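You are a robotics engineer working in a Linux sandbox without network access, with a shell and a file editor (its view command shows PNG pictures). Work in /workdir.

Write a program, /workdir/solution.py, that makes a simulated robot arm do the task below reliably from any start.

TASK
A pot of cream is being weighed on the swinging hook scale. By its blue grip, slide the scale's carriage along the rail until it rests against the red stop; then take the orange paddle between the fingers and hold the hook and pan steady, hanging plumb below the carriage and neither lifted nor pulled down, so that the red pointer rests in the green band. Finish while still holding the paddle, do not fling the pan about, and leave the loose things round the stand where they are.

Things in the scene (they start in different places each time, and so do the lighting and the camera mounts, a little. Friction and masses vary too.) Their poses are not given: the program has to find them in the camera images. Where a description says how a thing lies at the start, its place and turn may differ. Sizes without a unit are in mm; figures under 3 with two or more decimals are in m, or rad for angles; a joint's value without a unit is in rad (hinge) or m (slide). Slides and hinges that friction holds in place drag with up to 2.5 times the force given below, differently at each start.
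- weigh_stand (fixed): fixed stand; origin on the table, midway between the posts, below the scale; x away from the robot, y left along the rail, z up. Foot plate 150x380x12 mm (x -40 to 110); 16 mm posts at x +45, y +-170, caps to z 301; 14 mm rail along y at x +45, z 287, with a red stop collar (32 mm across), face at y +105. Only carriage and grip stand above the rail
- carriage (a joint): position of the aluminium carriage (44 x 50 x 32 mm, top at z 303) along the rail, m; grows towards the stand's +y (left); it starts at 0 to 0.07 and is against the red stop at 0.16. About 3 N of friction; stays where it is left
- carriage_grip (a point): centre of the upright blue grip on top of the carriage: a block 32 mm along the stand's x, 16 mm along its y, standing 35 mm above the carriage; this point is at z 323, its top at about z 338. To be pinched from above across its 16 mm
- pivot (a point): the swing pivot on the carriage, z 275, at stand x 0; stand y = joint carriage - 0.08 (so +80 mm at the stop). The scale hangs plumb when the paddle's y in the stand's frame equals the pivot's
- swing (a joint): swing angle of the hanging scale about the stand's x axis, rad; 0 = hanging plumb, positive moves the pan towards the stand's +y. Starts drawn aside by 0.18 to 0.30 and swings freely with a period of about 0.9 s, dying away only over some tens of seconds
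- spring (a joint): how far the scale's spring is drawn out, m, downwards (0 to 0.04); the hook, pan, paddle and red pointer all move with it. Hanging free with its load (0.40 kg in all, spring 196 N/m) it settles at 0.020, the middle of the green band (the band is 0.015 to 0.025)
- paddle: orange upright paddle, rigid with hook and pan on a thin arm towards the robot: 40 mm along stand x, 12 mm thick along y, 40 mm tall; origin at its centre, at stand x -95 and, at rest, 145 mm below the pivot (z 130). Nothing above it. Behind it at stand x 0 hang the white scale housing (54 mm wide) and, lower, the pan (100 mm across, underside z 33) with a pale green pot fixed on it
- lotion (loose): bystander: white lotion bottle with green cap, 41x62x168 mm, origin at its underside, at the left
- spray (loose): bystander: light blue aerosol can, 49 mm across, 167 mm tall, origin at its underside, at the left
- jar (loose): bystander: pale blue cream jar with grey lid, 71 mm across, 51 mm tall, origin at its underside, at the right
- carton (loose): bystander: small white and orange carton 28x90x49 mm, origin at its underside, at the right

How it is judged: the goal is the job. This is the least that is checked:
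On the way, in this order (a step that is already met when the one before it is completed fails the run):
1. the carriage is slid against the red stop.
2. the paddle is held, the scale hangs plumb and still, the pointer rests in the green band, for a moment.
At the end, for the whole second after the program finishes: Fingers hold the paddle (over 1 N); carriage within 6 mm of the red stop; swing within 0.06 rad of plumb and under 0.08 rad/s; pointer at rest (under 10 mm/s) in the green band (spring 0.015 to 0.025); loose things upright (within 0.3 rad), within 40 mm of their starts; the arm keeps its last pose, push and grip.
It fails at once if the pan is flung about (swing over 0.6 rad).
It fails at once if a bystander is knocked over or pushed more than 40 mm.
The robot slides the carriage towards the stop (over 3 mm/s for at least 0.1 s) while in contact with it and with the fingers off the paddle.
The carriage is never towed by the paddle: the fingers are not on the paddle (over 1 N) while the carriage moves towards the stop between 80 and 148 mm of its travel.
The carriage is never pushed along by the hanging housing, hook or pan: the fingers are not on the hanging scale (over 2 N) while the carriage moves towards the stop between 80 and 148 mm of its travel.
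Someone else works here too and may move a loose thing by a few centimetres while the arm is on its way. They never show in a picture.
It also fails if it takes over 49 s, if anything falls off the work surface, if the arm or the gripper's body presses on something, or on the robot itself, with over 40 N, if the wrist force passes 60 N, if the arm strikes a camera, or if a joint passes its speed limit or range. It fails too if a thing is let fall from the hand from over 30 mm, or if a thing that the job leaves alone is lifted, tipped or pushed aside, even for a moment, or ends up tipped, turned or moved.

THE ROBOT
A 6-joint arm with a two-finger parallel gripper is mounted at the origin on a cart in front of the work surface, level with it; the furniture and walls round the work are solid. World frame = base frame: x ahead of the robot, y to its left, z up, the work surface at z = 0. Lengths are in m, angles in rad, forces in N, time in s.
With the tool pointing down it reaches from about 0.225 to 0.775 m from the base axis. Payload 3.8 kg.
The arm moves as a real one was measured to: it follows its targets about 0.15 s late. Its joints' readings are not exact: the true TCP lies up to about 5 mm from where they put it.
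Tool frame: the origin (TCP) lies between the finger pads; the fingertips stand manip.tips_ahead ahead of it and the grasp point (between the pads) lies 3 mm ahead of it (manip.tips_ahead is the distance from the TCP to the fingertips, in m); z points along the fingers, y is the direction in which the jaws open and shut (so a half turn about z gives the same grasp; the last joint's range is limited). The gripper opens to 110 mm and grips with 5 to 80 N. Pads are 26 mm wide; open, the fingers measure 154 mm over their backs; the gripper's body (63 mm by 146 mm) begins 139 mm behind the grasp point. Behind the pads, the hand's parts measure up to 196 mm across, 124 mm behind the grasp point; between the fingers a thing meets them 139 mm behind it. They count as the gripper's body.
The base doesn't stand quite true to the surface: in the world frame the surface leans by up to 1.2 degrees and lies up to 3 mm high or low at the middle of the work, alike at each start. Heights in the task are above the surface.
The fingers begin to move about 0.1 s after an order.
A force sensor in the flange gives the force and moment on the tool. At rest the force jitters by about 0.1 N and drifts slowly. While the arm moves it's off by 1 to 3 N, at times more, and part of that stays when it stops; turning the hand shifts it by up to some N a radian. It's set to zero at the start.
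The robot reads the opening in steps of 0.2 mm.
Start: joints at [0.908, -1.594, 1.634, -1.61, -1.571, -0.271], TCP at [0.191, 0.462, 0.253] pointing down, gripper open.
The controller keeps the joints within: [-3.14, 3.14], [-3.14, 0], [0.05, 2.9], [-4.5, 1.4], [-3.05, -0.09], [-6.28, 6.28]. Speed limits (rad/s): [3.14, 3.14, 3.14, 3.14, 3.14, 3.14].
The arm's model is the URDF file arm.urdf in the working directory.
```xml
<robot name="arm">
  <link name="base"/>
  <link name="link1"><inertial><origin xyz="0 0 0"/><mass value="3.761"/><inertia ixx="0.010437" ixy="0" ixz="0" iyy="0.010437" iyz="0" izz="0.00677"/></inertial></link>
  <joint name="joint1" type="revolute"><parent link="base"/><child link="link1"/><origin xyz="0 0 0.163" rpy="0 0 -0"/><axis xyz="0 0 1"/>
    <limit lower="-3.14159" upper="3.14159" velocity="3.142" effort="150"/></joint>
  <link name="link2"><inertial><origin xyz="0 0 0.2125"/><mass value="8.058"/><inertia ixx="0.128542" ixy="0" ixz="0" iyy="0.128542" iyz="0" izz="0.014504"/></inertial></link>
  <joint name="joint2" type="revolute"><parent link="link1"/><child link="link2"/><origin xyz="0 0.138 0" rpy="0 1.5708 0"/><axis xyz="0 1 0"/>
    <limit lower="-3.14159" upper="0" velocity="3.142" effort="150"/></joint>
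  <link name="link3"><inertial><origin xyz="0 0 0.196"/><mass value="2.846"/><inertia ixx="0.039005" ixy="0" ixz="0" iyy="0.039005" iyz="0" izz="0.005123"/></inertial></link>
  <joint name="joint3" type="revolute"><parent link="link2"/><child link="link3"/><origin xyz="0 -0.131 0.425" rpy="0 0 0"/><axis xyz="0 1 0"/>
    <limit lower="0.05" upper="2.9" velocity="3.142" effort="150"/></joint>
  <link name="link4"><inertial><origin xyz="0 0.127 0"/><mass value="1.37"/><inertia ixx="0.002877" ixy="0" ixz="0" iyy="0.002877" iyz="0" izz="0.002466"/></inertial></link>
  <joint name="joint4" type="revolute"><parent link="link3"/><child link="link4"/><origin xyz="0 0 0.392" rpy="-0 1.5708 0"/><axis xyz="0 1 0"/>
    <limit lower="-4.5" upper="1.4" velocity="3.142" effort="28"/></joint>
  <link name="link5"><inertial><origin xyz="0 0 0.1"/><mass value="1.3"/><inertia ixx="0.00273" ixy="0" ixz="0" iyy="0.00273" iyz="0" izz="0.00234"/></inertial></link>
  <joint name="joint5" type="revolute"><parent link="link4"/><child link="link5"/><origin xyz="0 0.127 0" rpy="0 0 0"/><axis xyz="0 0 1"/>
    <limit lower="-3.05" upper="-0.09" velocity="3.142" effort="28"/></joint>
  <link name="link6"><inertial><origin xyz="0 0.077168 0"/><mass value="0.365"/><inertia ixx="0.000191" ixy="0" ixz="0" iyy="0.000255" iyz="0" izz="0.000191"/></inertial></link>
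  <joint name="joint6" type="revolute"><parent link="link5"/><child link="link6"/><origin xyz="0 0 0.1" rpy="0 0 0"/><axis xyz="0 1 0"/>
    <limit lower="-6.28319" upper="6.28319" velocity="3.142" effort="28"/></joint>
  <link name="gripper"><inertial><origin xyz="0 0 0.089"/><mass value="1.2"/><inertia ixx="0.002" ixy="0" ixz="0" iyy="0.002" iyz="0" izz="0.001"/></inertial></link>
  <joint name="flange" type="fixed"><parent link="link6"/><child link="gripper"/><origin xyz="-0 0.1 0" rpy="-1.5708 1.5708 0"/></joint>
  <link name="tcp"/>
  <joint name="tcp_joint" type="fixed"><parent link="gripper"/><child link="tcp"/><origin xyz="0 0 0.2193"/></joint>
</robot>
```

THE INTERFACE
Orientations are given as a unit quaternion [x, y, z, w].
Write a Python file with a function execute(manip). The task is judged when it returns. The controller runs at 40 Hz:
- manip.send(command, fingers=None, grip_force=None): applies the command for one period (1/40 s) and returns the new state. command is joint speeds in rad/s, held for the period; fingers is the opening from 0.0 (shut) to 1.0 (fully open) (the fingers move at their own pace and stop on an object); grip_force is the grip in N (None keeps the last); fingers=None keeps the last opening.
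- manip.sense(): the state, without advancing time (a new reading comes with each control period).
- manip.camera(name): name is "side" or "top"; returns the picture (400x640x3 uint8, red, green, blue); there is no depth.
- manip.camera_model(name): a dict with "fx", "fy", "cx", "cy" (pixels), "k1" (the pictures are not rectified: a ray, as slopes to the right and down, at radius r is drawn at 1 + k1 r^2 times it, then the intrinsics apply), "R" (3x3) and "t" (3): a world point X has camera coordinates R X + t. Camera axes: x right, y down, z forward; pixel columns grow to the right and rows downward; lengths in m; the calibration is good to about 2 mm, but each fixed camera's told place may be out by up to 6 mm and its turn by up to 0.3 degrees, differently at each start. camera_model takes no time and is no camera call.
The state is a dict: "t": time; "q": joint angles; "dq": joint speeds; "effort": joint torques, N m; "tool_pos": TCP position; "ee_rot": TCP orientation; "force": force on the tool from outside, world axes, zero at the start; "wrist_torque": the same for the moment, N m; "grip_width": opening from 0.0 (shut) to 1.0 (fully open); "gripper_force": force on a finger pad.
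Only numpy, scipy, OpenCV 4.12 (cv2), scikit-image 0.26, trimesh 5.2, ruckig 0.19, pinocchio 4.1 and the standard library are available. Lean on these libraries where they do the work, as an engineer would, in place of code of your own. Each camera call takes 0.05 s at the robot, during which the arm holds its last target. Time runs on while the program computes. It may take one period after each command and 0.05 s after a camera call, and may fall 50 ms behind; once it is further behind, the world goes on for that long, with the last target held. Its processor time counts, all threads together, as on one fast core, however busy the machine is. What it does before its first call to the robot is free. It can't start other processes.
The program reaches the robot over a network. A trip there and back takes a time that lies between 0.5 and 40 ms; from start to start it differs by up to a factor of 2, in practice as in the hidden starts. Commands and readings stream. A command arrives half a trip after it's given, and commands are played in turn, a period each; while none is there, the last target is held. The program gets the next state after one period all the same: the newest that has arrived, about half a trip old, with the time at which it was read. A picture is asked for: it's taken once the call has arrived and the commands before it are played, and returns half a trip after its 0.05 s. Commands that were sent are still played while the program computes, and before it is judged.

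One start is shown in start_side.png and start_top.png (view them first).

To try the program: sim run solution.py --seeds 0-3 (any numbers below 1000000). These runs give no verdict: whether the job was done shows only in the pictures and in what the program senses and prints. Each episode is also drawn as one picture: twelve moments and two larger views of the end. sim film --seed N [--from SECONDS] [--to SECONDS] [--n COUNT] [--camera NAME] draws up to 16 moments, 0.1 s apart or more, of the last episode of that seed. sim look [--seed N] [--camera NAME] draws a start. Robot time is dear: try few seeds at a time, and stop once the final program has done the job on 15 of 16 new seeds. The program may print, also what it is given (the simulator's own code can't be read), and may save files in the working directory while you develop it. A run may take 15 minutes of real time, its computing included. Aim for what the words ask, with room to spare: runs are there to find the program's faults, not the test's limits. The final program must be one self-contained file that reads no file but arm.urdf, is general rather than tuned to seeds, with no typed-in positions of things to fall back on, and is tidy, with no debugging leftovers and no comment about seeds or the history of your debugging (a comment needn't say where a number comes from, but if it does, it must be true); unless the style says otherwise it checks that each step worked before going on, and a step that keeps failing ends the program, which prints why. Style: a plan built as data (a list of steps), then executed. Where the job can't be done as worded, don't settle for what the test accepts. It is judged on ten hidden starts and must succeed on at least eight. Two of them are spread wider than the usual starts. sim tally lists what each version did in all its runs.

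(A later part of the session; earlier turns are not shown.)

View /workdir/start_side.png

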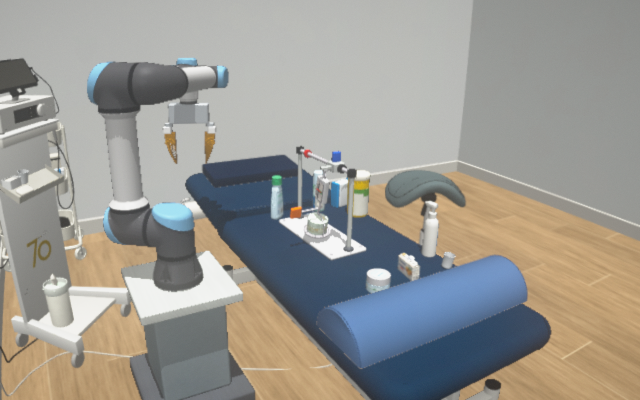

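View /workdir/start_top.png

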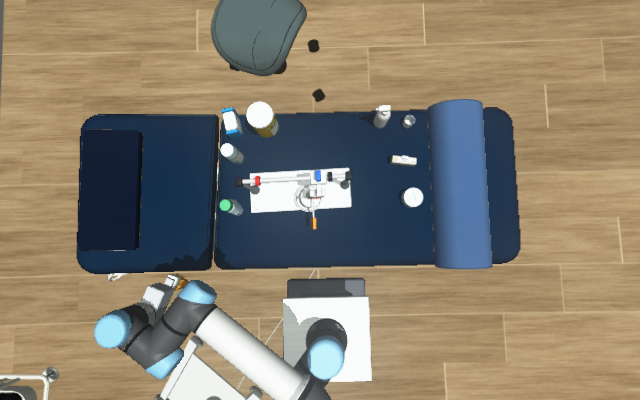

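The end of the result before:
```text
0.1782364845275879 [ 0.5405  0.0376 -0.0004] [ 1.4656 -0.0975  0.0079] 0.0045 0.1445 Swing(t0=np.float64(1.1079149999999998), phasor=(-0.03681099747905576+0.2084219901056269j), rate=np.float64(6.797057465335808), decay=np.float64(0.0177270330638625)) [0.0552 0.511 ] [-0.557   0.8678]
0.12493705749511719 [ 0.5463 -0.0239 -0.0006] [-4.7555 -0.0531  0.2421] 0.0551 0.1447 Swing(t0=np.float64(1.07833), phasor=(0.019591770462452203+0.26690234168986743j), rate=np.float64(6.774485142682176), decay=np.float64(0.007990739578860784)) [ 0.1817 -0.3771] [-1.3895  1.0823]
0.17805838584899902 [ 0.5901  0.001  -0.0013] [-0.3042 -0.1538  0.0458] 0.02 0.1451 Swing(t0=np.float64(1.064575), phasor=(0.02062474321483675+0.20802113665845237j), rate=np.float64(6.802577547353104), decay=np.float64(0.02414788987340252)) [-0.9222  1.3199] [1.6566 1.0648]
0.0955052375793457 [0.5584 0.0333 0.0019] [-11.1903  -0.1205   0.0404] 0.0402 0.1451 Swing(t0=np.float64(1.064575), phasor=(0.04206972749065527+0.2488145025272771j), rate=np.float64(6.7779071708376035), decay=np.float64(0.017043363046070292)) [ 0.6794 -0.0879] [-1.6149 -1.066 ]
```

```bash
cd /workdir; cat > wrap.txt <<'E'

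import pickle, os
class _Rec:
    def __init__(s,m): s.m=m; s.tips_ahead=m.tips_ahead; s.log=[]; s.pics=[]; s.job=None
    def sense(s): return s.m.sense()
    def camera_model(s,n): return s.m.camera_model(n)
    def camera(s,n):
        im=s.m.camera(n); s.pics.append((n,s.m.sense()['t'],im)); return im
    def send(s,c,**k):
        t=s.m.sense()['t']; st=s.m.send(c,**k); s.log.append((t,s.job.arm.position.copy(),k['fingers'],st)); return st
_rs=run_step
def run_step(job,step):
    _R.job=job
    try: _rs(job,step)
    finally:
        a=job.arm; st=a.state
        x=''
        if step.run is Job.survey and job.stand: x=f"{job.stand.origin.round(3)} ypr {np.degrees(Rotation.from_matrix(job.stand.axes).as_euler('ZYX')).round(2)} c {job.stand.carriage:.3f} drop {job.stand.drop:.4f} w {job.swing.rate:.3f} {job.top.shift.round(1)} {job.side.shift.round(1)}"
        if step.run is Job.slide_and_calm: x=f"drag {getattr(job,'drag',0):.1f}"
        if step.run is Job.press_to_stop: x=f"offset {job.hand_offset@job.stand.rail*1000:.1f}"
        print(f"{st['t']:5.1f} {step.run.__name__:16s} F{np.round(st['force'],1)} w{a.width*1000:.1f} g{st['gripper_force']:.1f} amp {abs(job.swing.phasor) if job.swing else 0:.3f} {x}")
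_ex=execute
def execute(manip):
    global _R
    _R=_Rec(manip); _ex(_R)
    j=_R.job
    for n in('top','side'): _R.camera(n)
    pickle.dump(dict(log=_R.log,pics=_R.pics[-90:],m={n:manip.camera_model(n) for n in('top','side')},stand=vars(j.stand) if j.stand else None),open(f"data/r_{j.stand.origin[0]*1000:.0f}_{j.stand.origin[1]*1000:.0f}.pkl",'wb'))
E
cat solution.py wrap.txt > dev.py; sim run dev.py --seeds 0-1; ls data pics
```

```text
seed 0: stopped at 25.80 s: the program stopped with an error, or used up its computing time (25.8 s)
  peaks (forces smoothed over 0.04 s; joint_speed as a share of its limit): {'wrist_N': 15.23, 'joint_speed': 0.33}
  printed:
    Traceback (most recent call last):
      File "/workdir/dev.py", line 611, in execute
        pickle.dump(dict(log=_R.log,pics=_R.pics[-90:],m={n:manip.camera_model(n) for n in('top','side')},stand=vars(j.stand) if j.stand else None),open(f"data/r_{j.stand.origin[0]*1000:.0f}_{j.stand.origin[1]*1000:.0f}.pkl",'wb'))
        ~~~~~~~~~~~^^^^^^^^^^^^^^^^^^^^^^^^^^^^^^^^^^^^^^^^^^^^^^^^^^^^^^^^^^^^^^^^^^^^^^^^^^^^^^^^^^^^^^^^^^^^^^^^^^^^^^^^^^^^^^^^^^^^^^^^^^^^^^^^^^^^^^^^^^^^^^^^^^^^^^^^^^^^^^^^^^^^^^^^^^^^^^^^^^^^^^^^^^^^^^^^^^^^^^^^^^^^^^^^^^^^
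    OSError: [Errno 27] File too large
      2.2 survey           F[-0.1  0.1 -0.1] w110.1 g0.0 amp 0.267 [ 0.546 -0.024 -0.001] ypr [-4.76 -0.05  0.23] c 0.055 drop 0.1447 w 6.773 [ 0.2 -0.4] [-1.4  1.1]
      5.9 go_above_grip    F[ 5.3 -5.5 -0.1] w59.9 g0.0 amp 0.267 
      8.8 take_grip        F[ 4.9 -9.3 -0.3] w15.0 g14.0 amp 0.267 
     12.9 slide_and_calm   F[  9.1 -11.5  -5.9] w15.0 g14.0 amp 0.217 drag 5.6
     14.8 press_to_stop    F[ 9.9 -9.6 -6.5] w15.0 g14.0 amp 0.217 offset -3.0
     16.2 leave_grip       F[ 5.4 -6.2  1.5] w59.9 g0.0 amp 0.217 
     17.9 go_above_paddle  F[ 5.5 -5.5  0.2] w59.9 g0.0 amp 0.217 
     18.0 check_carriage   F[ 5.5 -5.5  0.3] w59.9 g0.0 amp 0.217 
     20.8 straddle_paddle  F[ 5.  -5.6 -0.1] w49.3 g0.0 amp 0.028 
    held +0.001 rad from plumb, lifted by +0.5 mm
     25.7 hold_paddle      F[ 5.4 -5.7  0.4] w11.5 g8.0 amp 0.028 
    Done: the carriage is at the stop and the scale is held steady.
seed 1: stopped at 25.62 s: the program stopped with an error, or used up its computing time (25.62 s)
  peaks (forces smoothed over 0.04 s; joint_speed as a share of its limit): {'wrist_N': 18.49, 'joint_speed': 0.34}
  printed:
    Traceback (most recent call last):
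      File "/workdir/dev.py", line 611, in execute
        pickle.dump(dict(log=_R.log,pics=_R.pics[-90:],m={n:manip.camera_model(n) for n in('top','side')},stand=vars(j.stand) if j.stand else None),open(f"data/r_{j.stand.origin[0]*1000:.0f}_{j.stand.origin[1]*1000:.0f}.pkl",'wb'))
        ~~~~~~~~~~~^^^^^^^^^^^^^^^^^^^^^^^^^^^^^^^^^^^^^^^^^^^^^^^^^^^^^^^^^^^^^^^^^^^^^^^^^^^^^^^^^^^^^^^^^^^^^^^^^^^^^^^^^^^^^^^^^^^^^^^^^^^^^^^^^^^^^^^^^^^^^^^^^^^^^^^^^^^^^^^^^^^^^^^^^^^^^^^^^^^^^^^^^^^^^^^^^^^^^^^^^^^^^^^^^^^^
    OSError: [Errno 27] File too large
      2.2 survey           F[0.  0.2 0.3] w110.1 g0.0 amp 0.209 [ 0.59   0.001 -0.001] ypr [-0.3  -0.16  0.03] c 0.020 drop 0.1452 w 6.802 [-0.9  1.3] [1.6 1.1]
      6.0 go_above_grip    F[-5.6 -0.2  0.1] w59.9 g0.0 amp 0.209 
      8.9 take_grip        F[-5.1 -6.8 -0.5] w15.0 g14.0 amp 0.209 
     13.0 slide_and_calm   F[ 3.  -7.3 -5.8] w15.0 g14.0 amp 0.173 drag 7.0
     14.6 press_to_stop    F[ 3.4 -4.  -6.3] w15.0 g14.0 amp 0.173 offset -6.0
     16.0 leave_grip       F[-5.1 -0.5  1.8] w59.9 g0.0 amp 0.173 
     17.7 go_above_paddle  F[-4.8  0.3 -0.2] w59.9 g0.0 amp 0.173 
     17.8 check_carriage   F[-5.1  0.1  0.2] w59.9 g0.0 amp 0.173 
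     20.5 straddle_paddle  F[-5.  -0.1  0.2] w50.6 g0.0 amp 0.032 
    held -0.009 rad from plumb, lifted by +2.2 mm
     25.5 hold_paddle      F[-5.2  0.1  0.2] w11.5 g8.0 amp 0.032 
    Done: the carriage is at the stop and the scale is held steady.
seed 0 drawn, picture: /workdir/pics/film_6_0.png
seed 1 drawn, picture: /workdir/pics/film_6_1.png
2 run
data:
p0_990.pkl
p1_987.pkl
p2_988.pkl
p3_985.pkl
r_546_-24.pkl
r_590_1.pkl

pics:
film_6_0.png
film_6_1.png
look_1.png
look_2.png
look_3.png
look_4.png
look_5.png
look_6.png
```

View /workdir/pics/film_6_0.png

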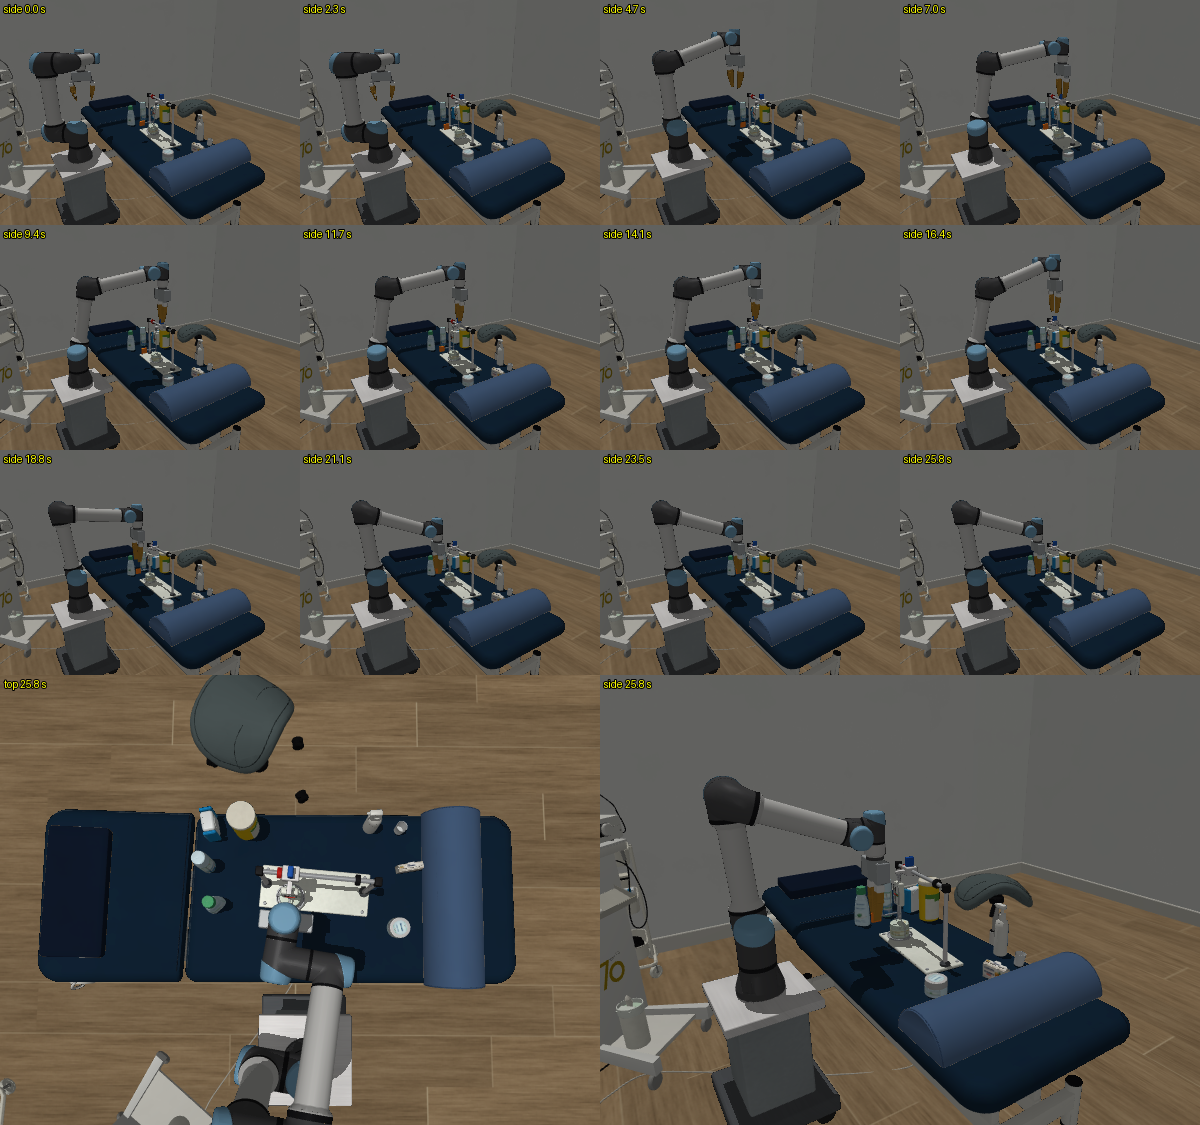

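```bash
cd /workdir; rm data/r_*; sed -i 's/s.pics.append((n,s.m.sense()\[.t.\],im))/s.pics.append((n,s.m.sense()["t"],im[90:290,220:420].copy()))/' wrap.txt; cat solution.py wrap.txt > dev.py; sim run dev.py --seeds 1,11,14; ls -la data
```

```text
seed 1: ran (27.0 s, 0.07 s of it while the program computed)
  peaks (forces smoothed over 0.04 s; joint_speed as a share of its limit): {'wrist_N': 18.49, 'joint_speed': 0.34}
  printed:
      2.2 survey           F[0.  0.2 0.3] w110.1 g0.0 amp 0.209 [ 0.59   0.001 -0.001] ypr [-0.3  -0.16  0.03] c 0.020 drop 0.1452 w 6.802 [-0.9  1.3] [1.6 1.1]
      6.0 go_above_grip    F[-5.6 -0.2  0.1] w59.9 g0.0 amp 0.209 
      8.9 take_grip        F[-5.1 -6.8 -0.5] w15.0 g14.0 amp 0.209 
     13.0 slide_and_calm   F[ 3.  -7.3 -5.8] w15.0 g14.0 amp 0.173 drag 7.0
     14.6 press_to_stop    F[ 3.4 -4.  -6.3] w15.0 g14.0 amp 0.173 offset -6.0
     16.0 leave_grip       F[-5.1 -0.5  1.8] w59.9 g0.0 amp 0.173 
     17.7 go_above_paddle  F[-4.8  0.3 -0.2] w59.9 g0.0 amp 0.173 
     17.8 check_carriage   F[-5.1  0.1  0.2] w59.9 g0.0 amp 0.173 
     20.5 straddle_paddle  F[-5.  -0.1  0.2] w50.6 g0.0 amp 0.032 
    held -0.009 rad from plumb, lifted by +2.2 mm
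     25.5 hold_paddle      F[-5.2  0.1  0.2] w11.5 g8.0 amp 0.032 
    Done: the carriage is at the stop and the scale is held steady.
seed 11: ran (39.91 s, 0.07 s of it while the program computed)
  peaks (forces smoothed over 0.04 s; joint_speed as a share of its limit): {'wrist_N': 14.11, 'joint_speed': 0.6}
  printed:
      2.3 survey           F[ 0.  -0.  -0.2] w110.1 g0.0 amp 0.267 [ 0.646 -0.063  0.002] ypr [-24.41  -0.32   0.23] c 0.009 drop 0.1447 w 6.778 [0.3 0.9] [-0.1 -1.6]
      6.4 go_above_grip    F[1.8 1.6 0.4] w59.9 g0.0 amp 0.267 
      9.4 take_grip        F[3.  2.9 0.4] w14.8 g14.0 amp 0.267 
     13.5 slide_and_calm   F[ 2.7 -4.6 -2.3] w14.8 g14.0 amp 0.227 drag 5.0
     15.8 press_to_stop    F[ 4.4 -3.2 -2.8] w14.8 g14.0 amp 0.227 offset -0.6
     17.1 leave_grip       F[2.4 0.8 1.1] w59.9 g0.0 amp 0.227 
     18.9 go_above_paddle  F[2.2 1.2 0.3] w59.9 g0.0 amp 0.227 
     18.9 check_carriage   F[2.  1.4 0.6] w59.9 g0.0 amp 0.227 
     21.8 straddle_paddle  F[1.8 0.9 0.4] w44.0 g0.0 amp 0.012 
    held -0.038 rad from plumb, lifted by +1.3 mm
    hold the paddle plumb and unloaded, try 1 of 3: the scale was not hanging freely in the fingers
    held +0.197 rad from plumb, lifted by -0.4 mm
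    hold the paddle plumb and unloaded, try 2 of 3: the scale was not hanging freely in the fingers
    held -0.136 rad from plumb, lifted by +0.5 mm
    hold the paddle plumb and unloaded, try 3 of 3: the scale was not hanging freely in the fingers
     38.4 hold_paddle      F[2.1 0.9 0.2] w44.0 g0.0 amp 0.012 
    Stopped at 'hold the paddle plumb and unloaded': no tries left
seed 14: ran (39.51 s, 0.06 s of it while the program computed)
  peaks (forces smoothed over 0.04 s; joint_speed as a share of its limit): {'wrist_N': 22.29, 'joint_speed': 0.31}
  printed:
      2.2 survey           F[ 0.2  0.1 -0. ] w110.1 g0.0 amp 0.224 [ 0.525  0.069 -0.001] ypr [19.92  0.13 -0.09] c 0.043 drop 0.1455 w 6.798 [-0.1  0.2] [-0.4  1.3]
      5.5 go_above_grip    F[-0.3  0.4 -0.4] w59.9 g0.0 amp 0.224 
      8.5 take_grip        F[ 1.  -2.1 -0.8] w15.0 g14.0 amp 0.224 
     12.6 slide_and_calm   F[14.7  1.  -9.2] w15.0 g14.0 amp 0.202 drag 4.6
     13.7 press_to_stop    F[14.7  1.7 -9.4] w15.0 g14.0 amp 0.202 offset -9.2
     15.0 leave_grip       F[-0.9 -0.3  1.5] w59.9 g0.0 amp 0.202 
     16.8 go_above_paddle  F[-0.5  0.5  0.1] w59.9 g0.0 amp 0.202 
     16.8 check_carriage   F[-0.5  0.3  0.3] w59.9 g0.0 amp 0.202 
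     19.6 straddle_paddle  F[-0.4  0.7 -0.4] w52.2 g0.0 amp 0.037 
    held -0.084 rad from plumb, lifted by -0.6 mm
    hold the paddle plumb and unloaded, try 1 of 3: the scale was not hanging freely in the fingers
    held +0.220 rad from plumb, lifted by +0.5 mm
    hold the paddle plumb and unloaded, try 2 of 3: the scale was not hanging freely in the fingers
    held -0.095 rad from plumb, lifted by +0.2 mm
    hold the paddle plumb and unloaded, try 3 of 3: the scale was not hanging freely in the fingers
     38.0 hold_paddle      F[-0.2  0.1 -0.1] w52.2 g0.0 amp 0.037 
    Stopped at 'hold the paddle plumb and unloaded': no tries left
seed 1 drawn, picture: /workdir/pics/film_9_1.png
seed 11 drawn, picture: /workdir/pics/film_9_11.png
seed 14 drawn, picture: /workdir/pics/film_9_14.png
3 run
total 152996
drwxr-xr-x 2 agent agent     4096 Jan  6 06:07 .
drwxr-xr-x 4 agent agent     4096 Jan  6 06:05 ..
-rw-r--r-- 1 agent agent 30723488 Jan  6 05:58 p0_990.pkl
-rw-r--r-- 1 agent agent 30723488 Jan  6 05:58 p1_987.pkl
-rw-r--r-- 1 agent agent 30723488 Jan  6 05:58 p2_988.pkl
-rw-r--r-- 1 agent agent 30723488 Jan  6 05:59 p3_985.pkl
-rw-r--r-- 1 agent agent 11347620 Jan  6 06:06 r_525_69.pkl
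-rw-r--r-- 1 agent agent 11056166 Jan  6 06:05 r_590_1.pkl
-rw-r--r-- 1 agent agent 11351708 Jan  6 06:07 r_646_-63.pkl
```

```bash
cd /workdir; python3 -c "import matplotlib" ; cat > plot.py <<'E'
import pickle,sys,numpy as np,cv2
np.set_printoptions(linewidth=200,precision=3,suppress=True)
def panel(t,Y,name,H=190,W=1600):
    im=np.full((H,W,3),255,'u1');Y=np.array(Y).reshape(len(t),-1);lo,hi=Y.min(),Y.max()+1e-9
    for s in range(int(t[0])+1,int(t[-1])+1):
        x=int((s-t[0])/(t[-1]-t[0])*W);cv2.line(im,(x,0),(x,H),(225,)*3);cv2.putText(im,str(s),(x,H-3),0,.4,(0,0,0))
    for y,c in zip(Y.T,[(0,0,255),(0,150,0),(255,0,0)]):
        cv2.polylines(im,[np.c_[(t-t[0])/(t[-1]-t[0])*W,(hi-y)/(hi-lo)*(H-20)+5].astype('i4')],0,c,1,16)
    cv2.putText(im,f'{name} {lo:.3f}..{hi:.3f}',(5,15),0,.5,(0,0,0));return im
d=pickle.load(open(sys.argv[1],'rb'));a,b=map(float,sys.argv[2:4])
L=[l for l in d['log'] if a<l[3]['t']<b];A=d['stand']['axes']
t=np.array([l[3]['t'] for l in L]);g=lambda k:np.array([l[3][k] for l in L])
F=g('force')@A;M=g('wrist_torque')@A;P=g('tool_pos')@A
cv2.imwrite(sys.argv[4],np.vstack([panel(t,F-F[0],'F'),panel(t,M-M[0],'M'),panel(t,np.c_[g('grip_width')*110,[l[2]*110 for l in L]],'w'),panel(t,g('gripper_force'),'gf'),panel(t,(P-P[0])*1000,'P')]))
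E
python3 plot.py data/r_525_69.pkl 19.5 39 v0.png;python3 plot.py data/r_525_69.pkl 5.5 16 v1.png
cat > lag.py <<'E'
import pickle,glob,numpy as np
for f in glob.glob('data/r_*'):
    d=pickle.load(open(f,'rb'));L=d['log'];r=d['stand']['axes'][:,1]
    tc=np.array([l[0] for l in L])+.025;c=np.array([l[1]@r for l in L]);tm=np.array([l[3]['t'] for l in L]);m=np.array([l[3]['tool_pos']@r for l in L])
    gaps=np.where(np.diff(tc)>.5)[0]; t0=tc[gaps[0]+1]
    tt=np.arange(t0,t0+3.4,.005);vc=np.gradient(np.interp(tt,tc,c));vm=np.gradient(np.interp(tt,tm,m));e=np.exp(-6.8j*tt);H=(vm@e)/(vc@e)
    print(f,abs(H),-np.angle(H)/6.8)
E
python3 lag.py
```

View /workdir/v0.png

View /workdir/v1.png

```text
data/r_590_1.pkl 0.8726036649948828 0.13296549969791563
data/r_646_-63.pkl 0.8870347413816068 0.13473257668817185
data/r_525_69.pkl 0.9043981419425069 0.12717298468379842
Traceback (most recent call last):
  File "<string>", line 1, in <module>
    import matplotlib
ModuleNotFoundError: No module named 'matplotlib'
```

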